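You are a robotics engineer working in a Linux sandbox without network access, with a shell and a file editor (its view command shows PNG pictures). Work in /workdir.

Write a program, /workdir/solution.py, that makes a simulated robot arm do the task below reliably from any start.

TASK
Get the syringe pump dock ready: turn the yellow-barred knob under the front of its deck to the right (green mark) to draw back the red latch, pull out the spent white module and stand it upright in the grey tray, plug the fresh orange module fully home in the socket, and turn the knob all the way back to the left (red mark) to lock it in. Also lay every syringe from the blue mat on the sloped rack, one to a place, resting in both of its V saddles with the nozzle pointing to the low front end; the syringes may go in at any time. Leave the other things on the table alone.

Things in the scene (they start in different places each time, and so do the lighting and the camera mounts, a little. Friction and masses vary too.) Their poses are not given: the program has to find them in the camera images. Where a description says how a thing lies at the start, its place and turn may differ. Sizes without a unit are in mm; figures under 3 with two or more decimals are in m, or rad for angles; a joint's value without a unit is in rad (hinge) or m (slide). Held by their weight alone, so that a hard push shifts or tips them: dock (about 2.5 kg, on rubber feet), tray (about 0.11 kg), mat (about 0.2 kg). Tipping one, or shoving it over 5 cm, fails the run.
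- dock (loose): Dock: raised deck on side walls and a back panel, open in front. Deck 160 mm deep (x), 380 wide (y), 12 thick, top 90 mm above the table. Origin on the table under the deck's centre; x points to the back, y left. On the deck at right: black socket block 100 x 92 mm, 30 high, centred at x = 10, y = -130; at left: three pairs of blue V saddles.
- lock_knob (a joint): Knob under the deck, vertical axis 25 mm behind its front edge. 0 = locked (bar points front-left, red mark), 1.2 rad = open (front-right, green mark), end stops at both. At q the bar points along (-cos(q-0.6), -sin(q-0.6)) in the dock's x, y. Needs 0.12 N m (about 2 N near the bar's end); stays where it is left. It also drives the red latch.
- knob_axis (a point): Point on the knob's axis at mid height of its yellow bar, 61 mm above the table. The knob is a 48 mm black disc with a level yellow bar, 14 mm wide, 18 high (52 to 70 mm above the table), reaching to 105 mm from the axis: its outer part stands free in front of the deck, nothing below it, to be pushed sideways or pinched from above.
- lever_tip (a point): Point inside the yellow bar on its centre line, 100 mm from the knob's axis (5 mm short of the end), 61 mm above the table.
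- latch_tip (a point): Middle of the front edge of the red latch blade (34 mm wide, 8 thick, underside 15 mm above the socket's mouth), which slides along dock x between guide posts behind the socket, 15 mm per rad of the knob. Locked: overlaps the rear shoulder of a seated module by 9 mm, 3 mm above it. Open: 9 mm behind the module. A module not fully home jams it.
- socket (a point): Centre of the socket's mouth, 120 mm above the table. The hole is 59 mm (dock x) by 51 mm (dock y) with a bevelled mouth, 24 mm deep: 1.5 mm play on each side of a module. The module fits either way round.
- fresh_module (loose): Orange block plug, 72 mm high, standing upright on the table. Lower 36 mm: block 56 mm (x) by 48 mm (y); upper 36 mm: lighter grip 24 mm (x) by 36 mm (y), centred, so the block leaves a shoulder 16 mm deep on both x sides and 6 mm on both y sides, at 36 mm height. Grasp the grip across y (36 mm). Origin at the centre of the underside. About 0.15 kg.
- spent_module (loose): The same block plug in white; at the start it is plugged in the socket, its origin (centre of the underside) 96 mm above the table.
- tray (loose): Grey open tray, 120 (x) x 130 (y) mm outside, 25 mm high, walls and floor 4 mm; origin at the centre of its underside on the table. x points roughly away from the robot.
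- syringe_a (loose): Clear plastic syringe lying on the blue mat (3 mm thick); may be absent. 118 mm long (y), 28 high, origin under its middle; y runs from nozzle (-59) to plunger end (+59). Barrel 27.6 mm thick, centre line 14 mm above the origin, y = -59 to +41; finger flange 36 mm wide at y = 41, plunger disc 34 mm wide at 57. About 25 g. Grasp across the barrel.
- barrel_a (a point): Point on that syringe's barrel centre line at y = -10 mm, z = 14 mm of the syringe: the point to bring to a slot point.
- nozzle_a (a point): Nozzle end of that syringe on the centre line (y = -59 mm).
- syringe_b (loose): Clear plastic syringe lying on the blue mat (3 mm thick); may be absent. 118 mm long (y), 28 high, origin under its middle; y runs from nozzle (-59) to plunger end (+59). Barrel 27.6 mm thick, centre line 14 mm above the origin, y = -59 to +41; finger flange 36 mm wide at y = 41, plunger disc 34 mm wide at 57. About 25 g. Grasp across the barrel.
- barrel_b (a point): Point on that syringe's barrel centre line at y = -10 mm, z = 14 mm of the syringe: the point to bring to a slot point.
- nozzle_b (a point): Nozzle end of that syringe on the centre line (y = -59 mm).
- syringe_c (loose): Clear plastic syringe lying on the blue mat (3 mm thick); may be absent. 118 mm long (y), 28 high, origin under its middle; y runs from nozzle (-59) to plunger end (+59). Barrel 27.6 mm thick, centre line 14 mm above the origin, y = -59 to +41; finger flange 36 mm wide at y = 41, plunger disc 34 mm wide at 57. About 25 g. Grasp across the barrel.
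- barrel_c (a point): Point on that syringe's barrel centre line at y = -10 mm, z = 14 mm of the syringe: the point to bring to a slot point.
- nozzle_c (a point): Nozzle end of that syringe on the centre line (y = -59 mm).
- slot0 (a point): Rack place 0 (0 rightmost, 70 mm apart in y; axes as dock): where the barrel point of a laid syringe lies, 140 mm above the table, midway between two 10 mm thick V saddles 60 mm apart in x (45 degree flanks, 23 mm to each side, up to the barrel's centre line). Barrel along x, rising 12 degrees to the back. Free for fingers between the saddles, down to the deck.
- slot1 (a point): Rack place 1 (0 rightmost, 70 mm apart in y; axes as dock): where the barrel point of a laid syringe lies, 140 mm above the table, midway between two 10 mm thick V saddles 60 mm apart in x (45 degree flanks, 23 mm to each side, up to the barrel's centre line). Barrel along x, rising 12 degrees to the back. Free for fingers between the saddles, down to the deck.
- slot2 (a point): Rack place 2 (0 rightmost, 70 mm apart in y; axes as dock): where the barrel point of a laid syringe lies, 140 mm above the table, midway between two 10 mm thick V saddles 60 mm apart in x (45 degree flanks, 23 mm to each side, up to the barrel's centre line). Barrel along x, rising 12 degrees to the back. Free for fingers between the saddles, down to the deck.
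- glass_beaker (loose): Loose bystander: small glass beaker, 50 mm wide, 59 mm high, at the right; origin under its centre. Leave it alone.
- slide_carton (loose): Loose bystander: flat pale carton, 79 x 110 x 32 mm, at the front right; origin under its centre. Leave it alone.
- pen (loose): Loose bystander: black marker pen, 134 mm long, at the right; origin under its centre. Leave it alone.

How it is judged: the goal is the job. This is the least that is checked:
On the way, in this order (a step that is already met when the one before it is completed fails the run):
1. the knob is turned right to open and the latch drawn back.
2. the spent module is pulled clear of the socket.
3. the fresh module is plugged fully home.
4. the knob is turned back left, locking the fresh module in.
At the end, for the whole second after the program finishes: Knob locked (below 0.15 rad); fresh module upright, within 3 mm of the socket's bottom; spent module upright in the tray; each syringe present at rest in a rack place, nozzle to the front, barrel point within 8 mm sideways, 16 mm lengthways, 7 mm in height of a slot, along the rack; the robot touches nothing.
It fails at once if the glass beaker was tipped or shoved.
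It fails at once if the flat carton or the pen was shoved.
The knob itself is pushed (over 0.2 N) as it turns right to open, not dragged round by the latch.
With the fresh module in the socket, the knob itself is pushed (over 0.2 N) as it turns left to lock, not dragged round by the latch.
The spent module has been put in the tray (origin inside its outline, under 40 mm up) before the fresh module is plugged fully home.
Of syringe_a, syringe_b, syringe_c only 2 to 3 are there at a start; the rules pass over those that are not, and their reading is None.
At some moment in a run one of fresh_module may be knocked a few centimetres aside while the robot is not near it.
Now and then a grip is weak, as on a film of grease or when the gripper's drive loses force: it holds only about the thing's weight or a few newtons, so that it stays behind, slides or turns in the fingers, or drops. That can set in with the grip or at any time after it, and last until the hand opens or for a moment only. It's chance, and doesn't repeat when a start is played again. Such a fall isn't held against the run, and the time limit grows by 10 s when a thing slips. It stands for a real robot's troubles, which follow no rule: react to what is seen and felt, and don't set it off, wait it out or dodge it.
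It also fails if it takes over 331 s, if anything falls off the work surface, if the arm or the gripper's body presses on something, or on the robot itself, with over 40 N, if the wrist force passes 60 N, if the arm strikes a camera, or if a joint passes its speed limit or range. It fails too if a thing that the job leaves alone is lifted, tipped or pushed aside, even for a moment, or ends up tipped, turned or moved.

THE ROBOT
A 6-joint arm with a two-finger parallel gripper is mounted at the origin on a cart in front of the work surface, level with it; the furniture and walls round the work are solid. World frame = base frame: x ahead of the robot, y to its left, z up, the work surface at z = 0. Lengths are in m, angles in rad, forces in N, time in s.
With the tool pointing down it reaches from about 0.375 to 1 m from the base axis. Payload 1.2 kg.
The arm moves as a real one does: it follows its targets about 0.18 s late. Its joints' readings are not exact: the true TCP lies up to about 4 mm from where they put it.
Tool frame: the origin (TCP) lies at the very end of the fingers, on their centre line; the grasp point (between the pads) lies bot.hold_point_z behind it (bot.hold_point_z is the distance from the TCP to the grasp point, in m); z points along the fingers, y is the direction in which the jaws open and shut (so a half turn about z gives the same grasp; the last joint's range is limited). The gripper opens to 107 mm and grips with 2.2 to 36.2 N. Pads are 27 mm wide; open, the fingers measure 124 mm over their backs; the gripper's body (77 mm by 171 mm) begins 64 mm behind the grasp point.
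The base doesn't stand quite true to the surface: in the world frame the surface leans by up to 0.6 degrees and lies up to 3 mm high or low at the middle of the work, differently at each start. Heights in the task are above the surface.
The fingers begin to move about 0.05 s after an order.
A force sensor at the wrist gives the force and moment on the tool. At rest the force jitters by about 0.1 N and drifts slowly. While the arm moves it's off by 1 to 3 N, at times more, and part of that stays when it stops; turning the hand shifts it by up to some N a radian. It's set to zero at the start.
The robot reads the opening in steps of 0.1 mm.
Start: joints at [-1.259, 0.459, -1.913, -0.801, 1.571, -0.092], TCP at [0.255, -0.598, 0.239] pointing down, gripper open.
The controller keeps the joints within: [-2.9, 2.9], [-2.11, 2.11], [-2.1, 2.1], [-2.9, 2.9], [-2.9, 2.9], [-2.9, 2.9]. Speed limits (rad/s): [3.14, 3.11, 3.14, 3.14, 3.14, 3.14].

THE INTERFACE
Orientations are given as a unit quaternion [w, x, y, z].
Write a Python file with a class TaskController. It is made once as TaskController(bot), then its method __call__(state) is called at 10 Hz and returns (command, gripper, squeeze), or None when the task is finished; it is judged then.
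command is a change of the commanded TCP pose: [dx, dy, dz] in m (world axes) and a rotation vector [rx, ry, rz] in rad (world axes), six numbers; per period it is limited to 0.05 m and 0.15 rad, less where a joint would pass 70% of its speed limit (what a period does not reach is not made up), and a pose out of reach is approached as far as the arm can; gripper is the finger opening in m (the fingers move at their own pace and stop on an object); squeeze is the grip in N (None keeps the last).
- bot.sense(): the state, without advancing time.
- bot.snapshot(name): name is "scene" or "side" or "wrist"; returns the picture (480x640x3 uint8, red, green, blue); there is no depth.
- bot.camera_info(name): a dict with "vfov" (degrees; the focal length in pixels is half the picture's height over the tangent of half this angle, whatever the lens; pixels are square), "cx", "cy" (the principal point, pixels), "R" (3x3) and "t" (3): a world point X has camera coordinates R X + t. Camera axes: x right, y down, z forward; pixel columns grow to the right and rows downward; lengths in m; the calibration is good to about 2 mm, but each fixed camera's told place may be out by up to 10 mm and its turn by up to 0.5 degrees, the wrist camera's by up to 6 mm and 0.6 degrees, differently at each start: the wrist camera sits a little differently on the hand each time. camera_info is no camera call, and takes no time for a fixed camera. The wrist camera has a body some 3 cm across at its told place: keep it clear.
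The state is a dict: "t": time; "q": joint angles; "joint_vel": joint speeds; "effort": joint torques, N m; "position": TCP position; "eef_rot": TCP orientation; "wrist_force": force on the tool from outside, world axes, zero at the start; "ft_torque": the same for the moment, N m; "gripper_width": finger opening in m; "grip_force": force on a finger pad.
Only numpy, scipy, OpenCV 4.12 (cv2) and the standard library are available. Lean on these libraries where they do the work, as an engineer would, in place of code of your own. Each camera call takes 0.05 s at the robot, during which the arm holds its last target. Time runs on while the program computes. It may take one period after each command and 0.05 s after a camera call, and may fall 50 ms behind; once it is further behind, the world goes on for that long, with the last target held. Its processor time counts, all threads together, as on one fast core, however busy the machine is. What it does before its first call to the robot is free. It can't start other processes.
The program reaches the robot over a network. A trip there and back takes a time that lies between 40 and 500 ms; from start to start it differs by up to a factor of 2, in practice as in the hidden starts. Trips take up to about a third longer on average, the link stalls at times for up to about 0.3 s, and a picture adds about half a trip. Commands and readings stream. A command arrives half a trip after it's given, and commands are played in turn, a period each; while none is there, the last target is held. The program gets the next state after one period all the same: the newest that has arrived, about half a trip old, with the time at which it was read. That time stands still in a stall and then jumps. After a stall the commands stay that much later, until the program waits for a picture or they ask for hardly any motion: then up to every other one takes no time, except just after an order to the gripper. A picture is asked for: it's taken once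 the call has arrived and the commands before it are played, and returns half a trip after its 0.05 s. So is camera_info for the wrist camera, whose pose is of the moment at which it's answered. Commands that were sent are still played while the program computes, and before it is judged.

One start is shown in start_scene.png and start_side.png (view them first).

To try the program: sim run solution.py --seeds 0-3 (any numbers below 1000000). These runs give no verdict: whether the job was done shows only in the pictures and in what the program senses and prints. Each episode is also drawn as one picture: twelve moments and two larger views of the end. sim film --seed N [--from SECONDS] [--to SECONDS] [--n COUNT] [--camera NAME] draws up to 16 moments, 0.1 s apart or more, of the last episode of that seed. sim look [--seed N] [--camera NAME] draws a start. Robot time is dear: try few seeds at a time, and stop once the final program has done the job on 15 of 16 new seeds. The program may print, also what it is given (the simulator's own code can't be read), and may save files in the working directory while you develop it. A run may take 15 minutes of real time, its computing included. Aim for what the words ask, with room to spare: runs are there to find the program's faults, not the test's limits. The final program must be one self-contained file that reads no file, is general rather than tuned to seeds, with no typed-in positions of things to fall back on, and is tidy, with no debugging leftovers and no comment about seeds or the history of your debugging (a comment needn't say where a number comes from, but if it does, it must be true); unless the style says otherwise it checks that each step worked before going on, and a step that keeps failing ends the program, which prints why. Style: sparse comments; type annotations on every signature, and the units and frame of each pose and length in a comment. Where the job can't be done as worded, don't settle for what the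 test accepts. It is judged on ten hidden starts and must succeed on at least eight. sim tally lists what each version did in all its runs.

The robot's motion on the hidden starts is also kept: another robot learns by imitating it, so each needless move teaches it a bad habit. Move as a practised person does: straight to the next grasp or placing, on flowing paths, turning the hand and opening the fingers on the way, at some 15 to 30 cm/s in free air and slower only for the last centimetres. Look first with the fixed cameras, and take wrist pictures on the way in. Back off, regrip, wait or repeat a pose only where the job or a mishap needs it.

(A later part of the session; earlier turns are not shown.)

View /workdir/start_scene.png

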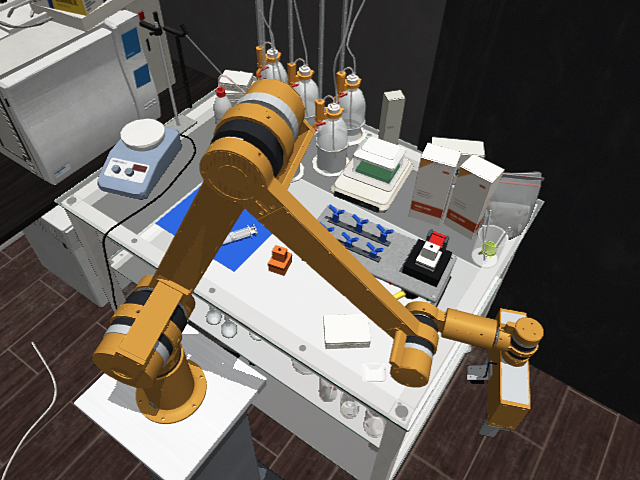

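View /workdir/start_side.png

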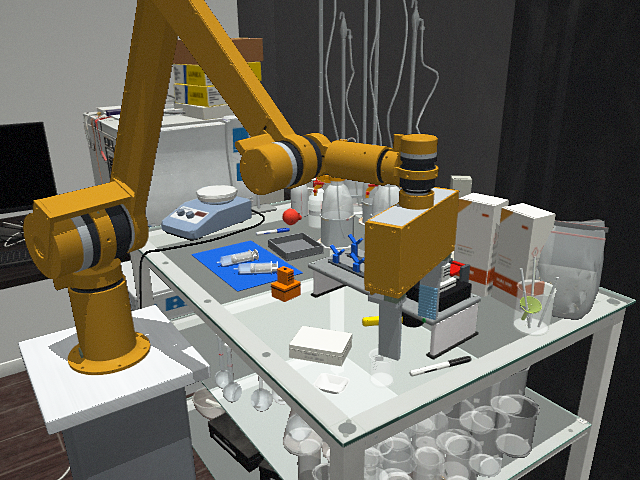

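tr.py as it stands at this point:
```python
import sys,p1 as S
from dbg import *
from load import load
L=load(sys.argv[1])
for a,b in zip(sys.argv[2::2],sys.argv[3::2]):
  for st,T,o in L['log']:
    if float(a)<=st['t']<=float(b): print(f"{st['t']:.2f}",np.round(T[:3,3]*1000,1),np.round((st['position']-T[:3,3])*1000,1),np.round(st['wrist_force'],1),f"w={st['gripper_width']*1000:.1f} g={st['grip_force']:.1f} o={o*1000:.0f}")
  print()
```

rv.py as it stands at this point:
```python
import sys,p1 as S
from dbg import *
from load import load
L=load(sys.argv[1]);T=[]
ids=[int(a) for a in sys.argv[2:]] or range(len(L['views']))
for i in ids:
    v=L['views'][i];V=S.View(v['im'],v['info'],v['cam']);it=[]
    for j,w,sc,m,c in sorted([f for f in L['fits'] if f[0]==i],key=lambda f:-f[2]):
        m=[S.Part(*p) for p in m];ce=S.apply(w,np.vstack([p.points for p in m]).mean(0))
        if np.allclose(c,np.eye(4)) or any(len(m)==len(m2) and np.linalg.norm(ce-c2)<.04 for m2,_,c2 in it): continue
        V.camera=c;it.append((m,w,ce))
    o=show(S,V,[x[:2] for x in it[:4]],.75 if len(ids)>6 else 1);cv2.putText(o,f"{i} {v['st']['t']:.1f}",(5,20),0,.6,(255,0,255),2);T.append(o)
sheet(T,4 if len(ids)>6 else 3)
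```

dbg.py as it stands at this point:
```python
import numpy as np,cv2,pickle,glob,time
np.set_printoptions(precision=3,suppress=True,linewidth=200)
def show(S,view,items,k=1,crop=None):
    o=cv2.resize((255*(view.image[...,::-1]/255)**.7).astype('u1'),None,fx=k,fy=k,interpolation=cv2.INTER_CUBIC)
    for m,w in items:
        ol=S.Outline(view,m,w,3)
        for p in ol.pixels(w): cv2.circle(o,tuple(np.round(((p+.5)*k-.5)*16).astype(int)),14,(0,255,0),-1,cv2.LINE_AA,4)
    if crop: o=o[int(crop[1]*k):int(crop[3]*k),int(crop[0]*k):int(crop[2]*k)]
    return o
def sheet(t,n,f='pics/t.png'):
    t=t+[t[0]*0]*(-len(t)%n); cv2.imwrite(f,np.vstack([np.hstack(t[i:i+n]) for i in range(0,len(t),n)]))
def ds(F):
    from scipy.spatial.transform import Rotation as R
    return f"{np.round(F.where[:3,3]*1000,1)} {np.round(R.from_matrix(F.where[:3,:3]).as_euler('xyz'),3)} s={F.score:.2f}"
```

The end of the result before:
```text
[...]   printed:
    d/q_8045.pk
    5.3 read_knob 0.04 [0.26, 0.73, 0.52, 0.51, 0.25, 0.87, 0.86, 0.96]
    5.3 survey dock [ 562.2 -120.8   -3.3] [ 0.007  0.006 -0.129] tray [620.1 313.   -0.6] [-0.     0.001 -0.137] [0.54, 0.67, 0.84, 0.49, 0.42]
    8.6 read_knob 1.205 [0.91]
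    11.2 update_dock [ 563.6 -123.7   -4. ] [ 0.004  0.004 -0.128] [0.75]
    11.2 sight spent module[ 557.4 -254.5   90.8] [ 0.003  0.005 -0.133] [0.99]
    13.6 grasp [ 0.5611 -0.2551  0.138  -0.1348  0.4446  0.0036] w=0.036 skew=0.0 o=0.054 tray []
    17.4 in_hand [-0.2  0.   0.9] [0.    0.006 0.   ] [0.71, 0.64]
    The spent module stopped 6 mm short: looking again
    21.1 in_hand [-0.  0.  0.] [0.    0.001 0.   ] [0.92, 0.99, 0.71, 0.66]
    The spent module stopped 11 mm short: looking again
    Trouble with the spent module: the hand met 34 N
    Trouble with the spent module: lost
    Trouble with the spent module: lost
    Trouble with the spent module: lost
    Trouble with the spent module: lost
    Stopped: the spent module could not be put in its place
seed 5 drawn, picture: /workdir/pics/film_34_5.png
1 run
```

```bash
cd /workdir; python3 tr.py 8045 11.2 14.4 17.4 24 | cut -c1-100; python3 rv.py 8045; sim film --seed 5 --from 18 --to 24 --n 6 --camera side
```

View /workdir/pics/t.png

```text
11.36 [ 559.6 -252.7  206.7] [-0.3  0.6  7.3] [ 0.4 -0.3 -0.2] w=54.0 g=0.0 o=54
11.45 [ 560.  -253.3  197.8] [-0.7  1.4 16.1] [ 0.2 -0.2 -0.1] w=54.0 g=0.0 o=54
11.56 [ 560.5 -254.1  186.7] [-0.9  2.  26.8] [ 0.2 -0.2  0. ] w=54.0 g=0.0 o=54
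11.66 [ 560.9 -254.7  176. ] [-0.8  2.2 35.5] [ 0.1 -0.2  0.7] w=54.0 g=0.0 o=54
11.76 [ 561.1 -255.   167.5] [-0.8  2.3 38.6] [-0.4 -0.6  0. ] w=54.0 g=0.0 o=54
11.86 [ 561.1 -255.1  160.8] [-0.6  1.9 36.8] [ 0.  -1.1  0.6] w=54.0 g=0.0 o=54
11.95 [ 561.1 -255.1  154.9] [-0.3  1.5 33.4] [ 0.1 -0.4  0.1] w=54.0 g=0.0 o=54
12.05 [ 561.1 -255.1  149.4] [-0.1  1.1 28.7] [0.4 0.  0.1] w=54.0 g=0.0 o=54
12.16 [ 561.1 -255.1  144.7] [ 0.1  0.8 24.3] [ 0.2 -0.4  0.5] w=54.0 g=0.0 o=54
12.25 [ 561.1 -255.1  141.3] [ 0.2  0.6 21.5] [ 0.6 -0.4  0.3] w=54.0 g=0.0 o=54
12.35 [ 561.1 -255.1  139.2] [ 0.3  0.4 17.6] [0.3 0.  0.3] w=54.0 g=0.0 o=54
12.46 [ 561.1 -255.1  138.2] [ 0.2  0.3 12.6] [ 0.4 -0.3  0. ] w=54.0 g=0.0 o=54
12.56 [ 561.1 -255.1  138. ] [0.2 0.2 8.1] [-0.1 -0.4 -0.2] w=54.0 g=0.0 o=54
12.66 [ 561.1 -255.1  138. ] [0.1 0.2 4.4] [ 0.4 -0.6  0. ] w=54.0 g=0.0 o=54
12.75 [ 561.1 -255.1  138. ] [0.1 0.2 2.1] [ 0.2 -0.2  0. ] w=54.0 g=0.0 o=54
12.85 [ 561.1 -255.1  138. ] [0.2 0.2 0.8] [ 0.2 -0.3  0.3] w=54.0 g=0.0 o=54
12.95 [ 561.1 -255.1  138. ] [0.2 0.1 0.2] [ 0.2 -0.3  0.1] w=54.0 g=0.0 o=54
13.06 [ 561.1 -255.1  138. ] [ 0.2  0.1 -0. ] [ 0.4 -0.3  0.1] w=54.0 g=0.0 o=0
13.15 [ 561.1 -255.1  138. ] [ 0.2  0.1 -0.1] [ 0.1 -0.3  0.1] w=54.0 g=0.0 o=0
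13.26 [ 561.1 -255.1  138. ] [ 0.2  0.1 -0.2] [ 0.2 -0.4  0. ] w=54.0 g=0.0 o=0
13.35 [ 561.1 -255.1  138. ] [ 0.2  0.1 -0.3] [ 0.4 -0.3  0.1] w=42.6 g=0.0 o=0
13.45 [ 561.1 -255.1  138. ] [ 0.2  0.1 -0.3] [ 0.3 -0.2  0.9] w=36.0 g=22.0 o=0
13.56 [ 561.1 -255.1  138.7] [ 0.2  0.1 -1. ] [ 0.4 -0.2  0.9] w=36.0 g=22.0 o=0
13.66 [ 561.1 -255.1  141. ] [ 0.2  0.1 -3.3] [ 0.4 -0.2  1. ] w=36.0 g=22.0 o=0
13.75 [ 561.1 -255.1  144.7] [ 0.2  0.1 -7. ] [ 0.4 -0.3  0.9] w=36.0 g=22.0 o=0
13.86 [ 561.1 -255.1  151.1] [  0.2   0.1 -13.4] [ 0.3 -0.3  0.7] w=36.0 g=22.0 o=0
13.96 [ 561.1 -255.1  161.2] [ -0.    0.2 -23.5] [ 0.4 -0.5 -0.9] w=36.0 g=22.0 o=0
14.05 [ 561.1 -255.1  174.8] [ -0.5   0.5 -35.9] [ 0.3 -0.6 -1.9] w=36.0 g=22.0 o=0
14.16 [ 561.2 -254.6  190.8] [ -0.4  -0.1 -47.6] [-0.3 -0.4 -1.8] w=36.0 g=22.0 o=0
14.26 [ 561.4 -252.3  205.6] [ -0.4  -2.6 -55.6] [ 0.5 -0.3 -2.4] w=36.0 g=22.0 o=0
14.35 [ 562.2 -245.3  215.9] [ -1.1  -9.6 -57.1] [ 0.4 -0.5 -2.4] w=36.0 g=22.0 o=0

17.56 [624.3 313.3 121.1] [-0.6  0.6  4.6] [ 0.1 -0.6 -1.5] w=36.0 g=22.0 o=0
17.66 [625.1 313.1 114.9] [-1.4  1.  10.5] [ 0.1 -0.5 -1.6] w=36.0 g=22.0 o=0
17.77 [626.2 312.8 106.3] [-2.6  1.4 18.8] [ 0.2 -0.3 -1.8] w=36.0 g=22.0 o=0
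17.87 [627.4 312.5  96.3] [-3.5  1.9 27.4] [ 0.2 -0.9 -1.8] w=36.0 g=22.0 o=0
17.97 [628.7 312.2  86.4] [-4.3  2.7 33.8] [ 0.1 -0.4 -1.6] w=36.0 g=22.0 o=0
18.06 [629.8 311.9  76.9] [-4.9  2.9 37.8] [ 0.4 -0.3 -0.9] w=36.0 g=22.0 o=0
18.16 [630.7 311.7  68.1] [-4.8  2.6 38.5] [-0.2 -0.5 -0.7] w=36.0 g=22.0 o=0
18.27 [631.2 311.5  60.7] [-4.2  2.2 36. ] [-0.2 -0.  -1.4] w=36.0 g=22.0 o=0
18.37 [631.5 311.5  55. ] [-3.3  1.8 32.4] [-0.3 -0.2 -1. ] w=36.0 g=22.0 o=0
18.46 [631.5 311.4  51. ] [-2.3  1.5 27.9] [ 0.8 -0.3 -1.1] w=36.0 g=22.0 o=0
18.57 [631.5 311.4  48.3] [-1.4  1.2 21.1] [ 1.  -0.2 -1.7] w=36.0 g=22.0 o=0
18.67 [631.5 311.4  46.7] [-0.8  1.  15.3] [ 0.2 -0.5 -2. ] w=36.0 g=22.0 o=0
18.77 [631.5 311.4  45.5] [-0.5  0.9 10.5] [ 0.7 -0.7 -1.3] w=36.0 g=22.0 o=0
18.87 [631.5 311.4  44.7] [-0.3  1.   7.1] [ 0.1 -0.1 -1.4] w=36.0 g=22.0 o=0
18.97 [631.4 312.5  50.3] [0. 0. 0.] [-1.9 -1.2 11.2] w=36.0 g=22.0 o=0
19.07 [631.4 312.5  51.1] [ 0.1  0.1 -0.8] [-3.1 -1.8 18.2] w=36.0 g=22.0 o=0
19.15 [631.4 312.5  53.3] [ 0.4  0.2 -3. ] [-3.7 -2.2 22.5] w=36.0 g=22.0 o=0
19.26 [631.4 312.4  57.1] [ 0.6  0.4 -6.8] [-2.8 -1.8 17.3] w=36.0 g=22.0 o=0
19.37 [631.5 312.4  62.3] [  0.6   0.5 -12. ] [-0.4 -0.7  7.8] w=36.0 g=22.0 o=0
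19.47 [631.5 312.3  68.3] [  0.5   0.5 -17.9] [ 1.  -0.2  1.7] w=36.0 g=22.0 o=0
19.57 [631.5 312.2  74.3] [ -0.4   0.5 -23.3] [ 0.5 -0.3 -1.4] w=36.0 g=22.0 o=0
19.66 [631.5 312.1  80.3] [ -0.7   0.7 -26.4] [ 0.3  0.1 -1.7] w=36.0 g=22.0 o=0
19.77 [631.5 312.   86.3] [ -0.5   1.  -26.5] [ 0.5  0.4 -1.9] w=36.0 g=22.0 o=0
19.87 [631.5 311.9  92.3] [ -0.3   1.3 -26.3] [ 0.1 -0.2 -1.1] w=36.0 g=22.0 o=0
19.95 [631.5 311.8  98.3] [ -0.2   1.4 -27.2] [ 0.5 -0.7 -1.9] w=36.0 g=22.0 o=0
20.06 [631.5 311.7 104.3] [ -0.2   1.5 -26.7] [-0.4 -0.4 -2. ] w=36.0 g=22.0 o=0
20.17 [631.5 311.6 109.9] [ -0.3   1.6 -25.8] [ 0.3 -0.7 -1.6] w=36.0 g=22.0 o=0
20.26 [631.5 311.5 114.3] [ -0.3   1.6 -24.7] [ 0.3 -0.7 -1.3] w=36.0 g=22.0 o=0
20.36 [631.5 311.5 117.2] [ -0.3   1.6 -21.6] [ 0.5 -0.8 -1.5] w=36.0 g=22.0 o=0
20.47 [631.5 311.5 118.5] [ -0.4   1.6 -16.6] [ 0.3 -0.  -1.3] w=36.0 g=22.0 o=0
20.57 [631.5 311.4 118.9] [ -0.3   1.5 -11.4] [ 0.5 -0.2 -0.9] w=36.0 g=22.0 o=0
20.66 [631.5 311.4 118.9] [-0.2  1.4 -7.3] [ 0.1 -0.7 -1.3] w=36.0 g=22.0 o=0
20.76 [631.5 311.4 118.9] [-0.2  1.2 -4.1] [ 0.4 -0.6 -1.7] w=36.0 g=22.0 o=0
20.87 [631.3 312.4 116.4] [0.  0.2 0.3] [ 0.4 -0.4 -1.2] w=36.0 g=22.0 o=0
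21.33 [631.3 312.3 112.7] [-0.1  0.1  5.2] [ 0.5 -0.4 -1.3] w=36.0 g=22.0 o=0
21.43 [631.5 312.1 106.4] [-0.2  0.3 11.5] [ 0.6 -0.6 -1.3] w=36.0 g=22.0 o=0
21.53 [631.6 311.9  97.7] [-0.3  0.5 20.2] [ 0.4 -0.4 -1.3] w=36.0 g=22.0 o=0
21.63 [631.8 311.7  87.7] [ 0.   0.8 29.9] [ 0.5 -0.5 -1. ] w=36.0 g=22.0 o=0
21.73 [632.  311.5  77.8] [ 0.1  0.9 36.6] [ 0.1 -0.3 -1. ] w=36.0 g=22.0 o=0
21.83 [632.1 311.3  68.5] [-0.1  0.8 39.5] [ 1.1 -0.  -0.9] w=36.0 g=22.0 o=0
21.93 [632.2 311.2  60.2] [-0.2  0.6 39.2] [ 0.6 -0.5 -0.8] w=36.0 g=22.0 o=0
22.03 [632.3 311.1  53.5] [-0.2  0.3 36.3] [ 0.1 -0.9 -0.8] w=36.0 g=22.0 o=0
22.13 [632.3 311.1  48.7] [-0.1  0.  31.5] [ 0.1  0.5 -1.7] w=36.0 g=22.0 o=0
22.23 [632.3 311.1  45.3] [-0.1 -0.  26.4] [ 0.8  0.  -1.4] w=36.0 g=22.0 o=0
22.32 [632.3 311.1  43.2] [-0.1 -0.  20.2] [ 0.5 -0.3 -1.3] w=36.0 g=22.0 o=0
22.43 [632.3 311.1  41.8] [-0.  -0.  14.7] [ 0.4 -0.3 -1. ] w=36.0 g=22.0 o=0
22.52 [632.3 311.1  40.8] [-0.  -0.  10.3] [ 0.1 -0.8 -1.6] w=36.0 g=22.0 o=0
22.62 [632.7 311.2  50.4] [0. 0. 0.] [-2.5 -2.4 18.6] w=36.0 g=22.0 o=0
22.73 [632.7 311.2  51.1] [ 0.6  0.3 -0.9] [-3.2 -2.9 25.7] w=36.0 g=22.0 o=0
22.83 [633.8 311.7  50.1] [0. 0. 0.] [-4.3 -3.9 32. ] w=36.0 g=22.1 o=0
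22.93 [633.8 311.7  50.9] [ 0.1  0.1 -0.7] [-2.8 -2.  18.9] w=36.0 g=22.0 o=0
23.02 [633.8 311.7  53.1] [ 0.1  0.2 -2.8] [0.3 0.1 6.1] w=36.0 g=22.0 o=0
23.12 [633.8 311.7  56.9] [-0.1  0.1 -6.5] [0.8 0.1 2.8] w=36.0 g=22.0 o=0
23.23 [633.7 310.8  63.4] [  0.    1.  -13.1] [0.9 0.1 2.8] w=36.0 g=22.0 o=0
23.32 [633.2 307.   74.1] [  0.3   4.6 -23.6] [-0.  -0.4 -1.8] w=36.0 g=21.9 o=0
23.43 [632.2 299.   88.9] [  0.9  12.4 -37.2] [ 0.4 -0.5 -1.8] w=36.0 g=21.9 o=0
23.53 [630.5 286.1 106.7] [  2.3  25.2 -50.9] [-0.2  0.1 -2. ] w=36.0 g=21.9 o=0
23.62 [628.2 267.8 124.7] [  4.7  42.8 -62.6] [-1.1 -0.3 -2.1] w=36.0 g=21.9 o=0
23.73 [625.4 246.1 140.4] [  7.6  60.8 -67.1] [-0.9 -0.1 -2.9] w=36.0 g=21.9 o=0
23.82 [622.3 222.  153. ] [  9.9  78.  -67.1] [ 0.3  0.3 -3. ] w=36.0 g=21.9 o=0
23.93 [619.  196.5 163.9] [ 11.9  91.6 -61.4] [-0.5  0.5 -2.3] w=36.0 g=21.9 o=0

picture: /workdir/pics/part_3_5.png
```

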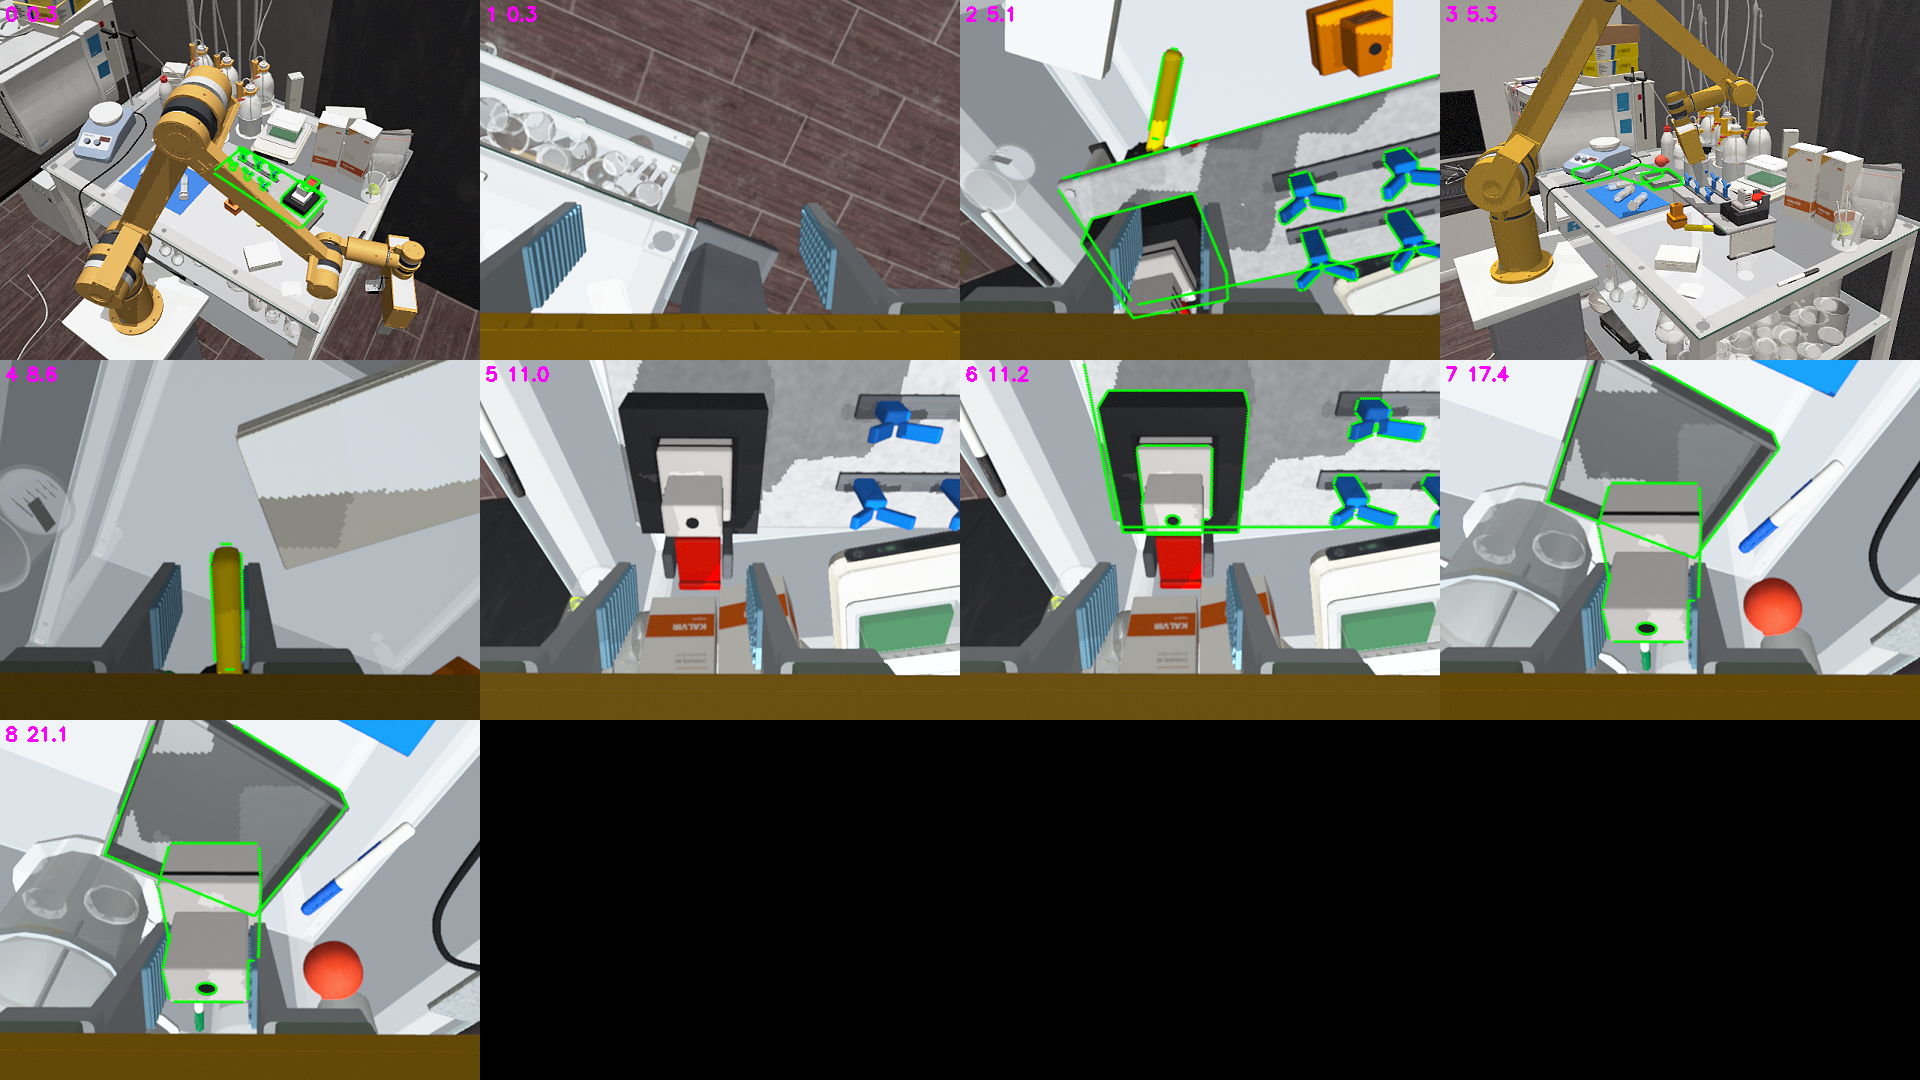

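```bash
cd /workdir; cat > t6.py <<'E'
import sys,p1 as S
from dbg import *
def tool(st): return S.frame(st['position'],S.Rotation.from_quat(st['eef_rot'],scalar_first=True).as_matrix())
T=[]
for f in sorted(glob.glob('d/r_*')):
    L=pickle.load(open(f,'rb'));v=L['views'][1];V=S.View(v['im'],v['info'],v['cam']);HE=np.linalg.inv(tool(v['st']))@v['cam'];HE=HE@S.calibrate_wrist(V,tool(v['st']),.1067).where
    def view(j):
        v=L['views'][j];t=tool(v['st']);V=S.View(v['im'],v['info'],t@HE);V.hide(S.placed(t,S.gripper_model(v['st']['gripper_width'])));V.hidden[405:]=1;return V
    print(f)
    for n,j,w,m,c in L['notes']:
        if n=='dock' and j==4: d=S.fit([view(j)],S.DOCK,S.frame(w[:3,3],S.rot(2,S.bearing(w[:3,0]))),[.01,.01,.005,.004,.004,.02],(12,8,4,3));print(' dock',ds(d))
        if n=='tray':
            V=view(j);h=[x for x in L['notes'] if x[1]==j and x[0]=='held'][0];hf=S.fit([V],S.module_model('any'),h[2],[.003]*3+[.02]*3);V.hide(S.placed(hf.where,S.module_model('any')))
            t0=L['views'][j]['st'];zc=[st['position'][2] for st,_,_ in L['log'] if t0['t']<st['t']<t0['t']+3 and st['wrist_force'][2]-t0['wrist_force'][2]>3][0]
            print(' contact',round((zc-(t0['position'][2]-hf.where[2,3])-.004)*1000,1),[round(S.fit([V],[S.box((0,0,12.5),(120,130,25),'grey',r)],w,S.flat(.02,.005),(8,4,3,3)).where[2,3]*1000,1) for r in(0,2,4,6)])
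            T.append(show(S,V,[(S.TRAY,w)],2,(80,0,480,300)))
        if n=='fresh': print(' fresh',ds(S.fit([view(j)],S.module_model('orange'),w,S.flat(.01,.005))))
        if n=='syr':
            V=view(j);F=S.fit([V],S.SYRINGE_ON_MAT,w,S.flat(.01,.005),(6,4,3,3),3);print(' syr',ds(F))
            if j==10 and len(T)<12:
                u=V.project(F.where[:3,3])[0].astype(int)
                if 130<u[0]<500 and 100<u[1]<380: T.append(show(S,V,[(S.SYRINGE_ON_MAT,F.where)],3,(u[0]-133,u[1]-100,u[0]+134,u[1]+100))[:,:800])
sheet(T[:9],3)
E
python3 t6.py
```

View /workdir/pics/t.png

```text
d/r_5005.pk
 dock [ 617.7 -171.3   -0.9] [-0.002  0.008 -0.032] s=0.59
 contact 0.5 [np.float64(-6.9), np.float64(-4.7), np.float64(-3.1), np.float64(-1.4)]
 fresh [453.7  -0.8   2.5] [ 0.004 -0.     1.18 ] s=1.00
 syr [454.9 175.  -13.4] [ 0.001  0.001 -2.217] s=0.65
 syr [496.2 271.2  -8.9] [ 0.001 -0.001  0.276] s=0.82
 syr [493.2 267.5   4.5] [0.005 0.002 0.28 ] s=0.60
d/r_6667.pk
 dock [ 575.2 -165.2   -2.5] [-0.003  0.009  0.14 ] s=0.63
 contact -1.8 [np.float64(-4.5), np.float64(-2.6), np.float64(-0.9), np.float64(1.0)]
 fresh [431.7  57.2  -0.8] [ 0.007 -0.009  2.98 ] s=1.00
 syr [414.6 173.    2.4] [ 0.003  0.001 -2.273] s=0.68
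 syr [445.8 257.8   2. ] [ 0.002  0.001 -1.821] s=0.64
d/r_7519.pk
 dock [ 609.2 -117.7    0.3] [0.004 0.013 0.072] s=0.71
 contact 3.8 [np.float64(1.2), np.float64(3.4), np.float64(5.2), np.float64(3.9)]
 fresh [438.9  34.7   2.8] [ 0.006 -0.002  1.731] s=0.99
 syr [406.8 185.9   5.9] [ 0.006  0.002 -2.463] s=0.78
 syr [445.4 324.1   5.8] [ 0.007  0.001 -0.737] s=0.78
 syr [447.4 323.6   6.8] [ 0.007  0.002 -0.742] s=0.80
d/r_7694.pk
 dock [ 573.  -185.7    0.8] [0.001 0.016 0.118] s=0.65
d/r_8527.pk
 dock [ 602.3 -181.2   -3.3] [0.001 0.005 0.063] s=0.73
 contact -0.4 [np.float64(-1.3), np.float64(-3.1), np.float64(-1.2), np.float64(1.0)]
 fresh [443.9  19.1  -1.4] [ 0.004 -0.004  1.656] s=0.99
 syr [449.9 326.3  -6.8] [0.004 0.001 1.736] s=0.72
 syr [461.  150.  -13.4] [ 0.002  0.001 -1.549] s=0.71
 syr [435.  239.3  -9.4] [ 0.001 -0.     1.816] s=0.50
 syr [449.2 325.3  -7.4] [ 0.001 -0.     1.74 ] s=0.83
 syr [426.4 236.   -9.5] [0.    0.001 1.826] s=0.50
 syr [453.  311.9   3.6] [0.004 0.    1.74 ] s=0.63
d/r_9964.pk
 dock [ 558.3 -129.1   -4. ] [0.    0.01  0.035] s=0.71
 contact -0.8 [np.float64(-3.5), np.float64(-6.4), np.float64(-4.4), np.float64(-2.2)]
 fresh [434.  -29.8  -3.7] [-0.01  -0.005  1.569] s=0.98
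```

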